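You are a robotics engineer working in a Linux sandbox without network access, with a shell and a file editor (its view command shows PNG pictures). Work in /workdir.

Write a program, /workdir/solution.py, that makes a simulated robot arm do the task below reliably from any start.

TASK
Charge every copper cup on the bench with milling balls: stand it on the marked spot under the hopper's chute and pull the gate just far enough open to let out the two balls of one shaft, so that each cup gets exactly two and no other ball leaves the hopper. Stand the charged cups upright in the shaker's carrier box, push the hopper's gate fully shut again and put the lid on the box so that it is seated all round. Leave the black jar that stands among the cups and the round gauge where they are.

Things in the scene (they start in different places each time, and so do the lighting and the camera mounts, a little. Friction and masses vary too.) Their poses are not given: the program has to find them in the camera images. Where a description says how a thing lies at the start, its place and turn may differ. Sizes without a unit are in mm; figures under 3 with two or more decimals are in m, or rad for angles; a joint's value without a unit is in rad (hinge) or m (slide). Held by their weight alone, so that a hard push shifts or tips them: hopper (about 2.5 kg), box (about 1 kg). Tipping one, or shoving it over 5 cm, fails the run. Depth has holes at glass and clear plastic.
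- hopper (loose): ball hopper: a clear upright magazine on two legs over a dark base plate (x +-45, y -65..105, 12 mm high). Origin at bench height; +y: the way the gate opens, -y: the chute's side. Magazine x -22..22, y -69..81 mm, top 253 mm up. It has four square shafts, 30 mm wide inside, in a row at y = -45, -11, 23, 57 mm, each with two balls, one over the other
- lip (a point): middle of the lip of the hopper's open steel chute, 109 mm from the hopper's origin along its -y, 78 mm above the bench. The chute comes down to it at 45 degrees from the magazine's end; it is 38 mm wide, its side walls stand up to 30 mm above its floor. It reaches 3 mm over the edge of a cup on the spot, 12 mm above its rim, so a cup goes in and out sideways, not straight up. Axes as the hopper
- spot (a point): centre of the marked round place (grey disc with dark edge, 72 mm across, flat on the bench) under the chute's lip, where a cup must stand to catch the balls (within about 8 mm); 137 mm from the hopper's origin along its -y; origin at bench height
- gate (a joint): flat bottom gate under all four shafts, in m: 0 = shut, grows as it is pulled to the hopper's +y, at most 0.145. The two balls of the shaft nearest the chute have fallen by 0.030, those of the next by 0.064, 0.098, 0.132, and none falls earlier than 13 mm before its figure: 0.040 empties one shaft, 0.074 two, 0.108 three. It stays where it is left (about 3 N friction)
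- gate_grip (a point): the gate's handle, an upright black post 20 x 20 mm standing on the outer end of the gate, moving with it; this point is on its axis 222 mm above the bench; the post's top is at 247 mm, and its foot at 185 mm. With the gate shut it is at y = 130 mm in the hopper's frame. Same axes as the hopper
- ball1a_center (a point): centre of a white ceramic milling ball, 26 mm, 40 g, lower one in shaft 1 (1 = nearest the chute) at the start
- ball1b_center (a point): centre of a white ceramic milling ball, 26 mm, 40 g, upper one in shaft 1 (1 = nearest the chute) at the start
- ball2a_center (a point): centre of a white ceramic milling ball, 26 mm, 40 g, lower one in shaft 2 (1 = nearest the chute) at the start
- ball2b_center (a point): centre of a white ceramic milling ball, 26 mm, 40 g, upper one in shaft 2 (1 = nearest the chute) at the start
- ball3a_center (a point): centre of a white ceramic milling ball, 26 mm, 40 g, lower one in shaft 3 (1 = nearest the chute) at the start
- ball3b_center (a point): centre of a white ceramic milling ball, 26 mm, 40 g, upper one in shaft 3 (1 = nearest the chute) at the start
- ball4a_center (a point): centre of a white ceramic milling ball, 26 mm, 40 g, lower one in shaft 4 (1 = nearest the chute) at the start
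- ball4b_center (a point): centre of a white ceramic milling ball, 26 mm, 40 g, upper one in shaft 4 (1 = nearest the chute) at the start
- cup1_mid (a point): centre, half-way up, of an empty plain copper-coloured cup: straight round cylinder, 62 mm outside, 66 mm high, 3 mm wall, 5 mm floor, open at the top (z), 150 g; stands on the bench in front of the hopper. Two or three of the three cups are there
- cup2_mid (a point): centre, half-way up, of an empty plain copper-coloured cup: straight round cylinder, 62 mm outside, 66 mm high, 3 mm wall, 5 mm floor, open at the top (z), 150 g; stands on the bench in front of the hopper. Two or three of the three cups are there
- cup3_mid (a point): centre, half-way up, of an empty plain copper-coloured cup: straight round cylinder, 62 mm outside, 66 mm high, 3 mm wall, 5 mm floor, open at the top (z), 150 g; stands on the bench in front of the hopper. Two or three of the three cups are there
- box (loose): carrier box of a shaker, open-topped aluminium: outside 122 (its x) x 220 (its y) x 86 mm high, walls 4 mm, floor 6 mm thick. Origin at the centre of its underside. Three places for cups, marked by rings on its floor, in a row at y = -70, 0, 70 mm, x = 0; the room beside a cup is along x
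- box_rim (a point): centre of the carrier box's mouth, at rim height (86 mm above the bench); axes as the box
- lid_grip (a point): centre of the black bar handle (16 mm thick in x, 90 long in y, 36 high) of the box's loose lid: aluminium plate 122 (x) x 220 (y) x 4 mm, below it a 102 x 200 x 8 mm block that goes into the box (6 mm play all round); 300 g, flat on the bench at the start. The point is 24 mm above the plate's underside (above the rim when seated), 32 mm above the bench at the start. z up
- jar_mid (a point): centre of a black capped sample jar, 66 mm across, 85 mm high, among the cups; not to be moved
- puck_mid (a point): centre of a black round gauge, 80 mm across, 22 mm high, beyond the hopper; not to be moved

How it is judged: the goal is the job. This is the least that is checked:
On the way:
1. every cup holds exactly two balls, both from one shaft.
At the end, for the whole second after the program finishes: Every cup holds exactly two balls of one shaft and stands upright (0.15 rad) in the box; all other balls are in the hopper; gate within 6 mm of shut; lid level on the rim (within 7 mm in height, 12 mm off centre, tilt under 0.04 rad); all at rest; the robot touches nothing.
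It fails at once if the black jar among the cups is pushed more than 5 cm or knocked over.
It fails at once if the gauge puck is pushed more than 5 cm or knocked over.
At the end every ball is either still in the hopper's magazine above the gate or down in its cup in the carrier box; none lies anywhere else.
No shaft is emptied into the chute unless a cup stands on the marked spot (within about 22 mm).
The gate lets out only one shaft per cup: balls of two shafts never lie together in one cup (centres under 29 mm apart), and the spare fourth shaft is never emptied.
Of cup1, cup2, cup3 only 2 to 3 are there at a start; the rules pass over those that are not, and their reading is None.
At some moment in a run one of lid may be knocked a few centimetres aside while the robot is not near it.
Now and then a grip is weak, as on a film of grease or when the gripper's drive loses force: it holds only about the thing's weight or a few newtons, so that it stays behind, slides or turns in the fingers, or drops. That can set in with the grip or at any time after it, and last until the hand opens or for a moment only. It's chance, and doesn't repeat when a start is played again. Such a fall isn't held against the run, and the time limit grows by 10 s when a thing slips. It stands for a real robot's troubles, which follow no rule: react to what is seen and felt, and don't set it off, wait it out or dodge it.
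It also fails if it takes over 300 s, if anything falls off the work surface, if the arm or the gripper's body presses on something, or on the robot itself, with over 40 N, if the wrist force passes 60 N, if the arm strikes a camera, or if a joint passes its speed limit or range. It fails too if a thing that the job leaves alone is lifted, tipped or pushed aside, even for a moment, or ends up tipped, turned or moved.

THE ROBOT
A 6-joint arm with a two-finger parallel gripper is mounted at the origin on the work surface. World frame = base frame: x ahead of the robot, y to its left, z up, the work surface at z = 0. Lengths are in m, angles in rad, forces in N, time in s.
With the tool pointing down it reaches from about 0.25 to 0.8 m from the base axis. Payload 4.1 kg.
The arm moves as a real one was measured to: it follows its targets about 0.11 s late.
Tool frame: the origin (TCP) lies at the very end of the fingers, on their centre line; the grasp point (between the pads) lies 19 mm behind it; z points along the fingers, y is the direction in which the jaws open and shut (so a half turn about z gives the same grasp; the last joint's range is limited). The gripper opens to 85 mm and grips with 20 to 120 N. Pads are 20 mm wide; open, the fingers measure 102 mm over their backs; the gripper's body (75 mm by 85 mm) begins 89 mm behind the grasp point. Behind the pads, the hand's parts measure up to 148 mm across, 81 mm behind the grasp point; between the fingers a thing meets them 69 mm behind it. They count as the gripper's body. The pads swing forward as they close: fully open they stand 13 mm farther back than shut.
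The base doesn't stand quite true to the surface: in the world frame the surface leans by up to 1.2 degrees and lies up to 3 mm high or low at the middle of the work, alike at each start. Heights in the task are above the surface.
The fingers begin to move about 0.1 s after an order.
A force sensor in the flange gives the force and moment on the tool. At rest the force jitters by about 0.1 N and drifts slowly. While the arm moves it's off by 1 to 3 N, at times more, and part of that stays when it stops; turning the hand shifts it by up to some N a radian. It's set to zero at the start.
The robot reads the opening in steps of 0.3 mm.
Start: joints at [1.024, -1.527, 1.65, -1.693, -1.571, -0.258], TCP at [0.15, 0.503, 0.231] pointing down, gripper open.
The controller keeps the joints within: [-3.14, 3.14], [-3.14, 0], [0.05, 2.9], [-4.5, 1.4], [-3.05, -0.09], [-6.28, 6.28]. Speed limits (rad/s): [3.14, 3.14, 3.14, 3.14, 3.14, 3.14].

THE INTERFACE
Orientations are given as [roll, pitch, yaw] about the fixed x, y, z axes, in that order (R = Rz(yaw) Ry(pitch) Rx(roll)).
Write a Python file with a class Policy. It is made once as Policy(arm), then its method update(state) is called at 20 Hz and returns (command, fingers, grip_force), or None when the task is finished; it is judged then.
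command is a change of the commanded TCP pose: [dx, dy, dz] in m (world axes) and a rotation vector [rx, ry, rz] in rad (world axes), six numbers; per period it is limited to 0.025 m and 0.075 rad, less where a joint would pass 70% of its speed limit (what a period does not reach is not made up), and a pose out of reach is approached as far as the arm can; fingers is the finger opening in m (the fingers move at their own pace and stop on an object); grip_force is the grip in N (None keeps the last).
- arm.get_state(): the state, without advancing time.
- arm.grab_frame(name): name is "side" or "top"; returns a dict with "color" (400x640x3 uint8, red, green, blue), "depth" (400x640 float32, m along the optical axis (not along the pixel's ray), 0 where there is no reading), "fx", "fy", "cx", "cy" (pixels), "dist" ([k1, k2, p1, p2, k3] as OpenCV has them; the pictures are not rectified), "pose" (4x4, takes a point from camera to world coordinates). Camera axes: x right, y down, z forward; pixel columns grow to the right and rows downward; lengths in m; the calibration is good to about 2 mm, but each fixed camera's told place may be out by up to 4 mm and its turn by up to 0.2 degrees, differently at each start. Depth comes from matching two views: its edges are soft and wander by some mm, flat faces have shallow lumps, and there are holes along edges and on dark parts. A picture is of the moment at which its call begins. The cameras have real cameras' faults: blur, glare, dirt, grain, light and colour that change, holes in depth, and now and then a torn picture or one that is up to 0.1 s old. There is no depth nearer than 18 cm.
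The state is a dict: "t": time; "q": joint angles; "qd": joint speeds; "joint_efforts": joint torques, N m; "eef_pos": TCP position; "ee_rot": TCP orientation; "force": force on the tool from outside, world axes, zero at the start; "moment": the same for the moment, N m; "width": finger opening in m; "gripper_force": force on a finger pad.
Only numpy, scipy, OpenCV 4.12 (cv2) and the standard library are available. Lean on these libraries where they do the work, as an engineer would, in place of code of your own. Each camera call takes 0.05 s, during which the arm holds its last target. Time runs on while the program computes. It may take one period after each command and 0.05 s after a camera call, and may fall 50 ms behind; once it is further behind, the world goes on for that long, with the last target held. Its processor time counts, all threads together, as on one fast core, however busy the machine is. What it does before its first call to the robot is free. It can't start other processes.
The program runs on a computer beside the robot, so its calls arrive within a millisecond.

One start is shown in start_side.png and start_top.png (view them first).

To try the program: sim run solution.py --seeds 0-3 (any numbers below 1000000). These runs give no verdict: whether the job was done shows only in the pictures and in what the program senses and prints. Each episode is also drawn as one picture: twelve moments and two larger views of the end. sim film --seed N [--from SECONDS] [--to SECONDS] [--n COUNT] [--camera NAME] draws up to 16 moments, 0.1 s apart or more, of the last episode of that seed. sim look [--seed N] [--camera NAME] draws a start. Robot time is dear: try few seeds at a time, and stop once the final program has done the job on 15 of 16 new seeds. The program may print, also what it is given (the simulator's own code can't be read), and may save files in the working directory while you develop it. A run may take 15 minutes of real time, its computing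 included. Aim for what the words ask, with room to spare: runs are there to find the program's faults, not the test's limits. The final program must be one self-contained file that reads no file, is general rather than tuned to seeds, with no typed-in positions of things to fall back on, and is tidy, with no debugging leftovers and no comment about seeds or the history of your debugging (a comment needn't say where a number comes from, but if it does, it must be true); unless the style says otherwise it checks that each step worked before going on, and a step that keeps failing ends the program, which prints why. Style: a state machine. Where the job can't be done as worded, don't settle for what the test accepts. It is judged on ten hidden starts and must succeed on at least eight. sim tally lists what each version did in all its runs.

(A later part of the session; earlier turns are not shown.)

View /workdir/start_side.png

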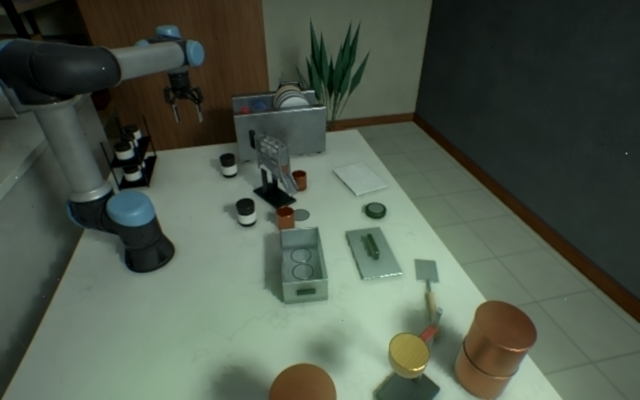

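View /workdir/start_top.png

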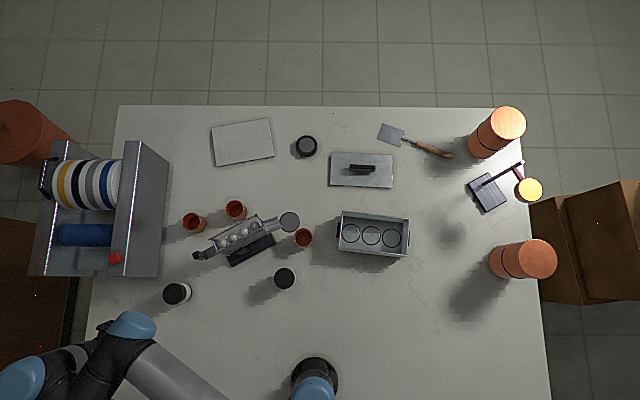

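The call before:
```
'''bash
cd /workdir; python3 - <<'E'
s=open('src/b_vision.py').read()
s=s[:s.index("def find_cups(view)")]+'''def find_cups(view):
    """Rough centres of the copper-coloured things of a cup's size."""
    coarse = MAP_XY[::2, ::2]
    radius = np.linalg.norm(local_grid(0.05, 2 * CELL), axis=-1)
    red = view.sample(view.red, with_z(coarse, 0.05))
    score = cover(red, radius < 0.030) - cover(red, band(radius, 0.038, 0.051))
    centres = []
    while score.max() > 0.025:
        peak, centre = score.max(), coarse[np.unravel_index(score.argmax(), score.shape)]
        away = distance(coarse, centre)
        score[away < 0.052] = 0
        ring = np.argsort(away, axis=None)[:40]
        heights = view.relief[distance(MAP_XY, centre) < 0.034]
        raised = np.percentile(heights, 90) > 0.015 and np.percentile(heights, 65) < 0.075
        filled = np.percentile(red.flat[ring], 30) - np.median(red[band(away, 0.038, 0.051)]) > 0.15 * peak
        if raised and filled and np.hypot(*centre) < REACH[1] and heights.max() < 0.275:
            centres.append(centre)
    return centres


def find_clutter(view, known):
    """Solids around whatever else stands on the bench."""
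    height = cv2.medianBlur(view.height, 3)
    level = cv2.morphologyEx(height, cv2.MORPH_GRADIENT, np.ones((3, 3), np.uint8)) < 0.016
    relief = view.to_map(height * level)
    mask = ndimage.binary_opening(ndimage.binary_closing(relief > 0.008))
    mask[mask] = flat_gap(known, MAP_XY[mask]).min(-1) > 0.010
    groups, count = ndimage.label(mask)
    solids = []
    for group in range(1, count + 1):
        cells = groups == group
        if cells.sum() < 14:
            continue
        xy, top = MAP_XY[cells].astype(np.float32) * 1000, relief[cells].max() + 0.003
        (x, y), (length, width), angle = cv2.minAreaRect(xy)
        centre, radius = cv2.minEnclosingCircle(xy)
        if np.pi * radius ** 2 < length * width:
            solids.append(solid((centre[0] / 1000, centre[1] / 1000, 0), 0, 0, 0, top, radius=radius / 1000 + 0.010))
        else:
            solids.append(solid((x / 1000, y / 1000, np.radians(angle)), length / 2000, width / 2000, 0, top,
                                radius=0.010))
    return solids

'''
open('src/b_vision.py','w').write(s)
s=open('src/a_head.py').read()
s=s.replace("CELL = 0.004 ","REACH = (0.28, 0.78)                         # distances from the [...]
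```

View /workdir/pics/a.png

View /workdir/pics/b.png

```text
0 2 [0.5, 0.6] 9
    [-0.173 -0.002] [0.226 0.   ] 0.085 room 0.012 goalroom 0.011 gap -0.021  t 0.01 0.01
    [-0.063  0.264] [0.226 0.   ] 0.085 room 0.012 goalroom 0.011 gap -0.021  t 0.01 0.01
1 2 [0.41, 0.47] 10
    [-0.063 -0.125] [0.105 0.   ] 0.085 room 0.012 goalroom 0.011 gap 0.089 legs 2 zmax 0.035 minclear 0.006 t 0.01 0.01
    [-0.142 -0.188] [0.628 0.   ] 0.085 room 0.012 goalroom -0.002 gap 0.002  t 0.01 0.01
2 4 [0.46, 0.47, 0.33, 0.18] 9
    [-0.142 -0.046] [-0.195  0.   ] 0.085 room 0.012 goalroom 0.010 gap 0.024 legs 6 zmax 0.144 minclear 0.006 t 0.01 0.03
    [-0.086 -0.13 ] [-0.456  0.   ] 0.085 room 0.012 goalroom 0.011 gap 0.025 legs 2 zmax 0.035 minclear 0.006 t 0.01 0.01
    [0.007 0.134] [-3.336  0.4  ] 0.085 room 0.012 goalroom 0.019 gap 0.024 legs 5 zmax 0.124 minclear -0.002 t 0.05 0.05
    [ 0.104 -0.171] [-0.195  0.   ] 0.085 room 0.012 goalroom 0.010 gap 0.024 legs 2 zmax 0.035 minclear -0.026 t 0.01 0.01
3 4 [0.45, 0.5, 0.58, 0.11] 8
    [-0.082  0.243] [0.38 0.  ] 0.085 room 0.012 goalroom 0.011 gap 0.059 legs 6 zmax 0.087 minclear 0.006 t 0.01 0.03
    [-0.141  0.102] [0.38 0.  ] 0.085 room 0.012 goalroom 0.011 gap 0.059 legs 6 zmax 0.124 minclear 0.006 t 0.01 0.03
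    [-0.191 -0.033] [0.38 0.  ] 0.085 room 0.012 goalroom 0.011 gap 0.059 legs 6 zmax 0.058 minclear 0.006 t 0.01 0.03
    [-0.449 -0.513] [0.38 0.  ] 0.085 room 0.012 goalroom 0.011 gap 0.059 legs 6 zmax 0.108 minclear 0.006 t 0.01 0.03
4 4 [0.45, 0.45, 0.44, 0.04] 10
    [-0.142  0.082] [0.508 0.   ] 0.085 room 0.012 goalroom 0.011 gap 0.079 legs 6 zmax 0.135 minclear 0.006 t 0.01 0.03
    [-0.169 -0.068] [0.508 0.   ] 0.085 room 0.012 goalroom 0.011 gap 0.079 legs 6 zmax 0.054 minclear 0.006 t 0.01 0.02
    [-0.175 -0.164] [1.294 0.   ] 0.085 room 0.012 goalroom 0.011 gap 0.079 legs 6 zmax 0.044 minclear 0.006 t 0.01 0.03
    [-0.554 -0.628] [0.508 0.   ] 0.085 room 0.012 goalroom 0.011 gap 0.079 legs 6 zmax 0.044 minclear 0.006 t 0.01 0.03
5 3 [0.43, 0.4, 0.17] 10
    [-0.112 -0.21 ] [0.01 0.  ] 0.085 room 0.012 goalroom 0.011 gap 0.080 legs 6 zmax 0.044 minclear 0.006 t 0.01 0.02
    [-0.113 -0.052] [0.01 0.  ] 0.085 room 0.012 goalroom 0.011 gap 0.072 legs 6 zmax 0.124 minclear 0.006 t 0.01 0.02
    [ 0.04  -0.372] [-0.251  0.   ] 0.085 room 0.012 goalroom 0.011 gap 0.072 legs 6 zmax 0.044 minclear -0.018 t 0.01 0.02
6 4 [0.44, 0.5, 0.09, 0.35] 9
    [-0.163  0.152] [-0.113  0.   ] 0.085 room 0.012 goalroom 0.011 gap -0.014  t 0.01 0.01
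    [-0.163  0.01 ] [-0.113  0.   ] 0.085 room 0.012 goalroom 0.011 gap -0.014  t 0.01 0.01
    [0.169 0.142] [-0.113  0.   ] 0.085 room 0.012 goalroom 0.011 gap -0.014  t 0.01 0.01
    [ 0.037 -0.022] [1.196 0.4  ] 0.085 room 0.012 goalroom 0.025 gap -0.014  t 0.05 0.01
7 4 [0.49, 0.49, 0.07, 0.23] 9
    [-0.233  0.186] [0.485 0.   ] 0.085 room 0.012 goalroom 0.011 gap 0.011 legs 6 zmax 0.044 minclear 0.006 t 0.01 0.03
    [-0.22  -0.084] [0.485 0.   ] 0.085 room 0.012 goalroom 0.011 gap 0.011 legs 6 zmax 0.044 minclear 0.006 t 0.01 0.03
    [-0.593 -0.622] [0.485 0.   ] 0.085 room 0.012 goalroom 0.011 gap 0.011 legs 6 zmax 0.044 minclear 0.006 t 0.01 0.03
    [-0.322 -0.396] [1.794 0.   ] 0.085 room 0.012 goalroom 0.011 gap 0.011 legs 6 zmax 0.070 minclear -0.012 t 0.01 0.03
8 6 [0.49, 0.46, 0.49, 0.05, 0.19, 0.24] 8
    [-0.123  0.224] [-0.005  0.   ] 0.085 room 0.012 goalroom 0.011 gap 0.024 legs 6 zmax 0.124 minclear 0.006 t 0.01 0.03
    [-0.08  -0.168] [-0.005  0.   ] 0.085 room 0.012 goalroom 0.011 gap 0.061 legs 2 zmax 0.035 minclear 0.006 t 0.01 0.01
    [-0.121 -0.257] [-0.005  0.   ] 0.085 room 0.012 goalroom 0.011 gap 0.024 legs 6 zmax 0.078 minclear 0.006 t 0.01 0.03
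    [-0.217 -0.76 ] [-0.005  0.   ] 0.085 room 0.012 goalroom 0.011 gap 0.024 legs 6 zmax 0.078 minclear 0.006 t 0.01 0.03
    [ 0.039 -0.332] [-0.267  0.   ] 0.085 room 0.012 goalroom 0.011 gap 0.024 legs 6 zmax 0.070 minclear -0.021 t 0.01 0.03
    [-0.155 -0.351] [1.304 0.   ] 0.085 room 0.012 goalroom 0.011 gap 0.024 legs 6 zmax 0.078 minclear -0.025 t 0.01 0.03
9 6 [0.48, 0.41, 0.45, 0.06, 0.09, 0.21] 8
    [-0.137  0.309] [-0.017  0.   ] 0.085 room 0.012 goalroom 0.011 gap 0.053 legs 6 zmax 0.124 minclear -0.014 t 0.01 0.03
    [-0.172  0.006] [-0.279  0.   ] 0.085 room 0.012 goalroom 0.011 gap 0.053 legs 6 zmax 0.124 minclear 0.006 t 0.01 0.03
    [-0.131 -0.188] [-0.017  0.   ] 0.085 room 0.012 goalroom 0.011 gap 0.053 legs 6 zmax 0.044 minclear 0.006 t 0.01 0.03
    [-0.268 -0.668] [-0.017  0.   ] 0.085 room 0.012 goalroom 0.011 gap 0.053 legs 6 zmax 0.124 minclear 0.006 t 0.01 0.03
    [-0.148  0.262] [-0.017  0.   ] 0.085 room 0.012 goalroom 0.011 gap 0.053 legs 6 zmax 0.124 minclear -0.014 t 0.01 0.03
    [-0.081 -0.409] [-0.017  0.   ] 0.085 room 0.012 goalroom 0.011 gap 0.053 legs 6 zmax 0.108 minclear -0.012 t 0.01 0.03
10 3 [0.4, 0.44, 0.5] 9
    [-0.246  0.101] [-0.029  0.   ] 0.085 room 0.012 goalroom 0.011 gap 0.056 legs 6 zmax 0.124 minclear 0.006 t 0.01 0.03
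    [-0.208  0.003] [-0.029  0.   ] 0.085 room 0.012 goalroom 0.011 gap 0.056 legs 6 zmax 0.124 minclear 0.006 t 0.01 0.03
    [-0.18  -0.102] [-0.029  0.   ] 0.085 room 0.012 goalroom 0.011 gap 0.056 legs 6 zmax 0.070 minclear 0.006 t 0.01 0.03
11 2 [0.47, 0.47] 9
    [-0.232  0.086] [-0.467  0.   ] 0.085 room 0.012 goalroom 0.011 gap 0.006 legs 6 zmax 0.044 minclear 0.006 t 0.01 0.03
    [ 0.028 -0.198] [-0.467  0.   ] 0.085 room 0.012 goalroom 0.011 gap 0.077 legs 2 zmax 0.035 minclear 0.006 t 0.01 0.01
12 3 [0.45, 0.44, 0.54] 9
    [-0.076 -0.253] [0.619 0.   ] 0.085 room 0.012 goalroom 0.011 gap 0.102 legs 6 zmax 0.044 minclear 0.006 t 0.01 0.02
    [-0.105 -0.011] [0.096 0.   ] 0.085 room 0.012 goalroom 0.011 gap 0.077 legs 6 zmax 0.044 minclear 0.006 t 0.01 0.03
    [-0.182 -0.257] [0.619 0.   ] 0.085 room 0.012 goalroom 0.011 gap 0.077 legs 6 zmax 0.044 minclear 0.006 t 0.01 0.03
13 4 [0.44, 0.54, 0.55, 0.23] 9
    [-0.19  0.13] [0.305 0.   ] 0.085 room 0.012 goalroom 0.011 gap 0.083 legs 6 zmax 0.124 minclear 0.006 t 0.01 0.03
    [-0.146 -0.085] [-0.219  0.   ] 0.085 room 0.012 goalroom 0.011 gap 0.083 legs 6 zmax 0.044 minclear 0.006 t 0.01 0.02
    [-0.155 -0.205] [-0.219  0.   ] 0.085 room 0.012 goalroom 0.011 gap 0.083 legs 6 zmax 0.044 minclear 0.006 t 0.01 0.02
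    [-0.03  -0.403] [-1.528  0.   ] 0.085 room 0.012 goalroom 0.011 gap 0.083 legs 6 zmax 0.070 minclear 0.004 t 0.01 0.03
14 4 [0.42, 0.49, 0.57, 0.08] 9
    [-0.252  0.066] [-0.247  0.   ] 0.085 room 0.012 goalroom 0.011 gap 0.022 legs 6 zmax 0.094 minclear 0.006 t 0.01 0.03
    [-0.113  0.022] [-0.508  0.   ] 0.085 room 0.012 goalroom 0.011 gap 0.022 legs 6 zmax 0.094 minclear 0.006 t 0.01 0.03
    [-0.126 -0.2  ] [-0.247  0.   ] 0.085 room 0.012 goalroom 0.011 gap 0.022 legs 6 zmax 0.044 minclear 0.006 t 0.01 0.02
    [-0.119 -0.625] [0.015 0.   ] 0.085 room 0.012 goalroom 0.011 gap 0.022 legs 6 zmax 0.058 minclear -0.007 t 0.01 0.03
15 3 [0.47, 0.49, 0.63] 9
    [-0.06   0.171] [0.069 0.   ] 0.085 room 0.012 goalroom 0.011 gap 0.018 legs 6 zmax 0.044 minclear 0.006 t 0.01 0.03
    [ 0.129 -0.383] [-0.192  0.   ] 0.085 room 0.012 goalroom 0.011 gap 0.018 legs 6 zmax 0.044 minclear 0.006 t 0.01 0.03
    [ 0.009 -0.216] [-0.192  0.   ] 0.085 room 0.012 goalroom 0.011 gap 0.049 legs 2 zmax 0.035 minclear 0.006 t 0.01 0.01
16 5 [0.52, 0.46, 0.55, 0.07, 0.19] 8
    [-0.067  0.29 ] [0.199 0.   ] 0.085 room 0.012 goalroom -0.012 gap -0.014  t 0.01 0.01
    [ 0.047 -0.144] [0.461 0.   ] 0.085 room 0.012 goalroom -0.001 gap -0.003  t 0.01 0.01
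    [-0.053 -0.163] [0.199 0.   ] 0.085 room 0.012 goalroom -0.006 gap -0.014  t 0.01 0.01
    [-0.201 -0.625] [0.199 0.   ] 0.085 room 0.012 goalroom -0.012 gap -0.014  t 0.01 0.01
    [-0.15  -0.355] [0.199 0.   ] 0.085 room 0.012 goalroom -0.012 gap -0.014  t 0.01 0.01
17 5 [0.45, 0.52, 0.39, 0.32, 0.3] 9
    [-0.118  0.123] [-0.109  0.   ] 0.085 room 0.012 goalroom 0.011 gap 0.083 legs 6 zmax 0.054 minclear 0.006 t 0.01 0.03
    [-0.129 -0.204] [-0.109  0.   ] 0.085 room 0.012 goalroom 0.011 gap 0.123 legs 6 zmax 0.044 minclear 0.006 t 0.01 0.03
    [-0.185  0.053] [-0.109  0.   ] 0.085 room 0.012 goalroom 0.011 gap 0.083 legs 6 zmax 0.054 minclear 0.006 t 0.01 0.03
    [ 0.024 -0.337] [-1.157  0.   ] 0.085 room 0.012 goalroom 0.011 gap 0.083 legs 6 zmax 0.044 minclear -0.019 t 0.01 0.03
    [-0.103 -0.405] [-0.371  0.   ] 0.085 room 0.012 goalroom 0.011 gap 0.083 legs 6 zmax 0.070 minclear -0.015 t 0.01 0.03
18 2 [0.47, 0.49] 10
    [-0.184  0.045] [0.171 0.   ] 0.085 room 0.012 goalroom 0.011 gap 0.068 legs 6 zmax 0.078 minclear 0.006 t 0.01 0.03
    [-0.168 -0.166] [0.433 0.   ] 0.085 room 0.012 goalroom 0.011 gap 0.068 legs 6 zmax 0.044 minclear 0.006 t 0.01 0.03
19 7 [0.51, 0.58, 0.47, 0.37, 0.2, 0.09, 0.11] 9
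    [0.07  0.172] [0.233 0.   ] 0.085 room 0.012 goalroom 0.011 gap 0.080 legs 6 zmax 0.044 minclear 0.006 t 0.01 0.03
    [-0.165 -0.219] [0.495 0.   ] 0.085 room 0.012 goalroom 0.011 gap 0.080 legs 6 zmax 0.044 minclear 0.006 t 0.01 0.03
    [-0.123 -0.324] [0.495 0.   ] 0.085 room 0.012 goalroom 0.011 gap 0.080 legs 6 zmax 0.070 minclear 0.006 t 0.01 0.03
    [-0.086 -0.43 ] [-0.553  0.   ] 0.085 room 0.012 goalroom 0.011 gap 0.080 legs 6 zmax 0.044 minclear -0.012 t 0.01 0.03
    [-0.002 -0.377] [0.495 0.   ] 0.085 room 0.012 goalroom 0.011 gap 0.080 legs 6 zmax 0.044 minclear -0.024 t 0.01 0.03
    [-0.261 -0.628] [1.28 0.  ] 0.085 room 0.012 goalroom 0.011 gap 0.080 legs 6 zmax 0.098 minclear -0.023 t 0.01 0.04
    [-0.01  0.1 ] [-1.6  0.4] 0.074 room 0.006 goalroom 0.035 gap 0.080 legs 6 zmax 0.078 minclear -0.012 t 0.07 0.06
20 3 [0.42, 0.46, 0.07] 8
    [ 0.095 -0.203] [-0.071  0.   ] 0.085 room 0.012 goalroom 0.011 gap 0.122 legs 2 zmax 0.035 minclear 0.006 t 0.01 0.01
    [-0.    -0.321] [-0.071  0.   ] 0.085 room 0.012 goalroom 0.011 gap 0.054 legs 6 zmax 0.044 minclear 0.006 t 0.01 0.03
    [-0.019 -0.727] [-0.071  0.   ] 0.085 room 0.012 goalroom 0.011 gap 0.054 legs 6 zmax 0.044 minclear 0.006 t 0.01 0.03
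21 4 [0.53, 0.5, 0.51, 0.13] 9
    [-0.166 -0.361] [0.162 0.   ] 0.085 room 0.012 goalroom 0.011 gap 0.067 legs 6 zmax 0.044 minclear 0.006 t 0.01 0.03
    [-0.184  0.028] [0.162 0.   ] 0.085 room 0.012 goalroom 0.011 gap 0.067 legs 6 zmax 0.044 minclear 0.006 t 0.01 0.03
    [-0.164 -0.121] [0.162 0.   ] 0.085 room 0.012 goalroom 0.011 gap 0.067 legs 6 zmax 0.044 minclear 0.006 t 0.01 0.03
    [-0.039 -0.358] [0.162 0.   ] 0.085 room 0.012 goalroom 0.011 gap 0.067 legs 6 zmax 0.044 minclear -0.030 t 0.01 0.03
22 4 [0.39, 0.42, 0.42, 0.21] 10
    [-0.15   0.112] [0.095 0.   ] 0.085 room 0.012 goalroom 0.011 gap -0.019  t 0.01 0.01
    [-0.23  -0.224] [0.095 0.   ] 0.085 room 0.012 goalroom 0.011 gap -0.019  t 0.01 0.01
    [-0.125 -0.011] [0.095 0.   ] 0.085 room 0.012 goalroom 0.011 gap -0.019  t 0.01 0.01
    [-0.127 -0.605] [-3.046  0.4  ] 0.085 room 0.002 goalroom 0.022 gap -0.019  t 0.06 0.01
23 6 [0.46, 0.52, 0.53, 0.03, 0.32, 0.18] 9
    [-0.24   0.031] [-0.241  0.   ] 0.085 room 0.012 goalroom 0.011 gap 0.025 legs 6 zmax 0.134 minclear 0.006 t 0.01 0.03
    [-0.359  0.101] [-0.241  0.   ] 0.085 room 0.012 goalroom 0.011 gap 0.025 legs 6 zmax 0.044 minclear 0.006 t 0.01 0.03
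    [-0.013 -0.286] [-0.241  0.   ] 0.085 room 0.012 goalroom 0.011 gap 0.025 legs 6 zmax 0.044 minclear 0.006 t 0.01 0.02
    [-0.053 -0.763] [-0.241  0.   ] 0.085 room 0.012 goalroom 0.011 gap 0.025 legs 6 zmax 0.044 minclear 0.006 t 0.01 0.03
    [-0.022 -0.035] [-1.811  0.4  ] 0.085 room 0.006 goalroom 0.027 gap 0.025 legs 6 zmax 0.044 minclear -0.012 t 0.07 0.05
    [ 0.039 -0.389] [-1.55  0.  ] 0.085 room 0.012 goalroom 0.011 gap 0.025 legs 6 zmax 0.054 minclear -0.021 t 0.01 0.03
```

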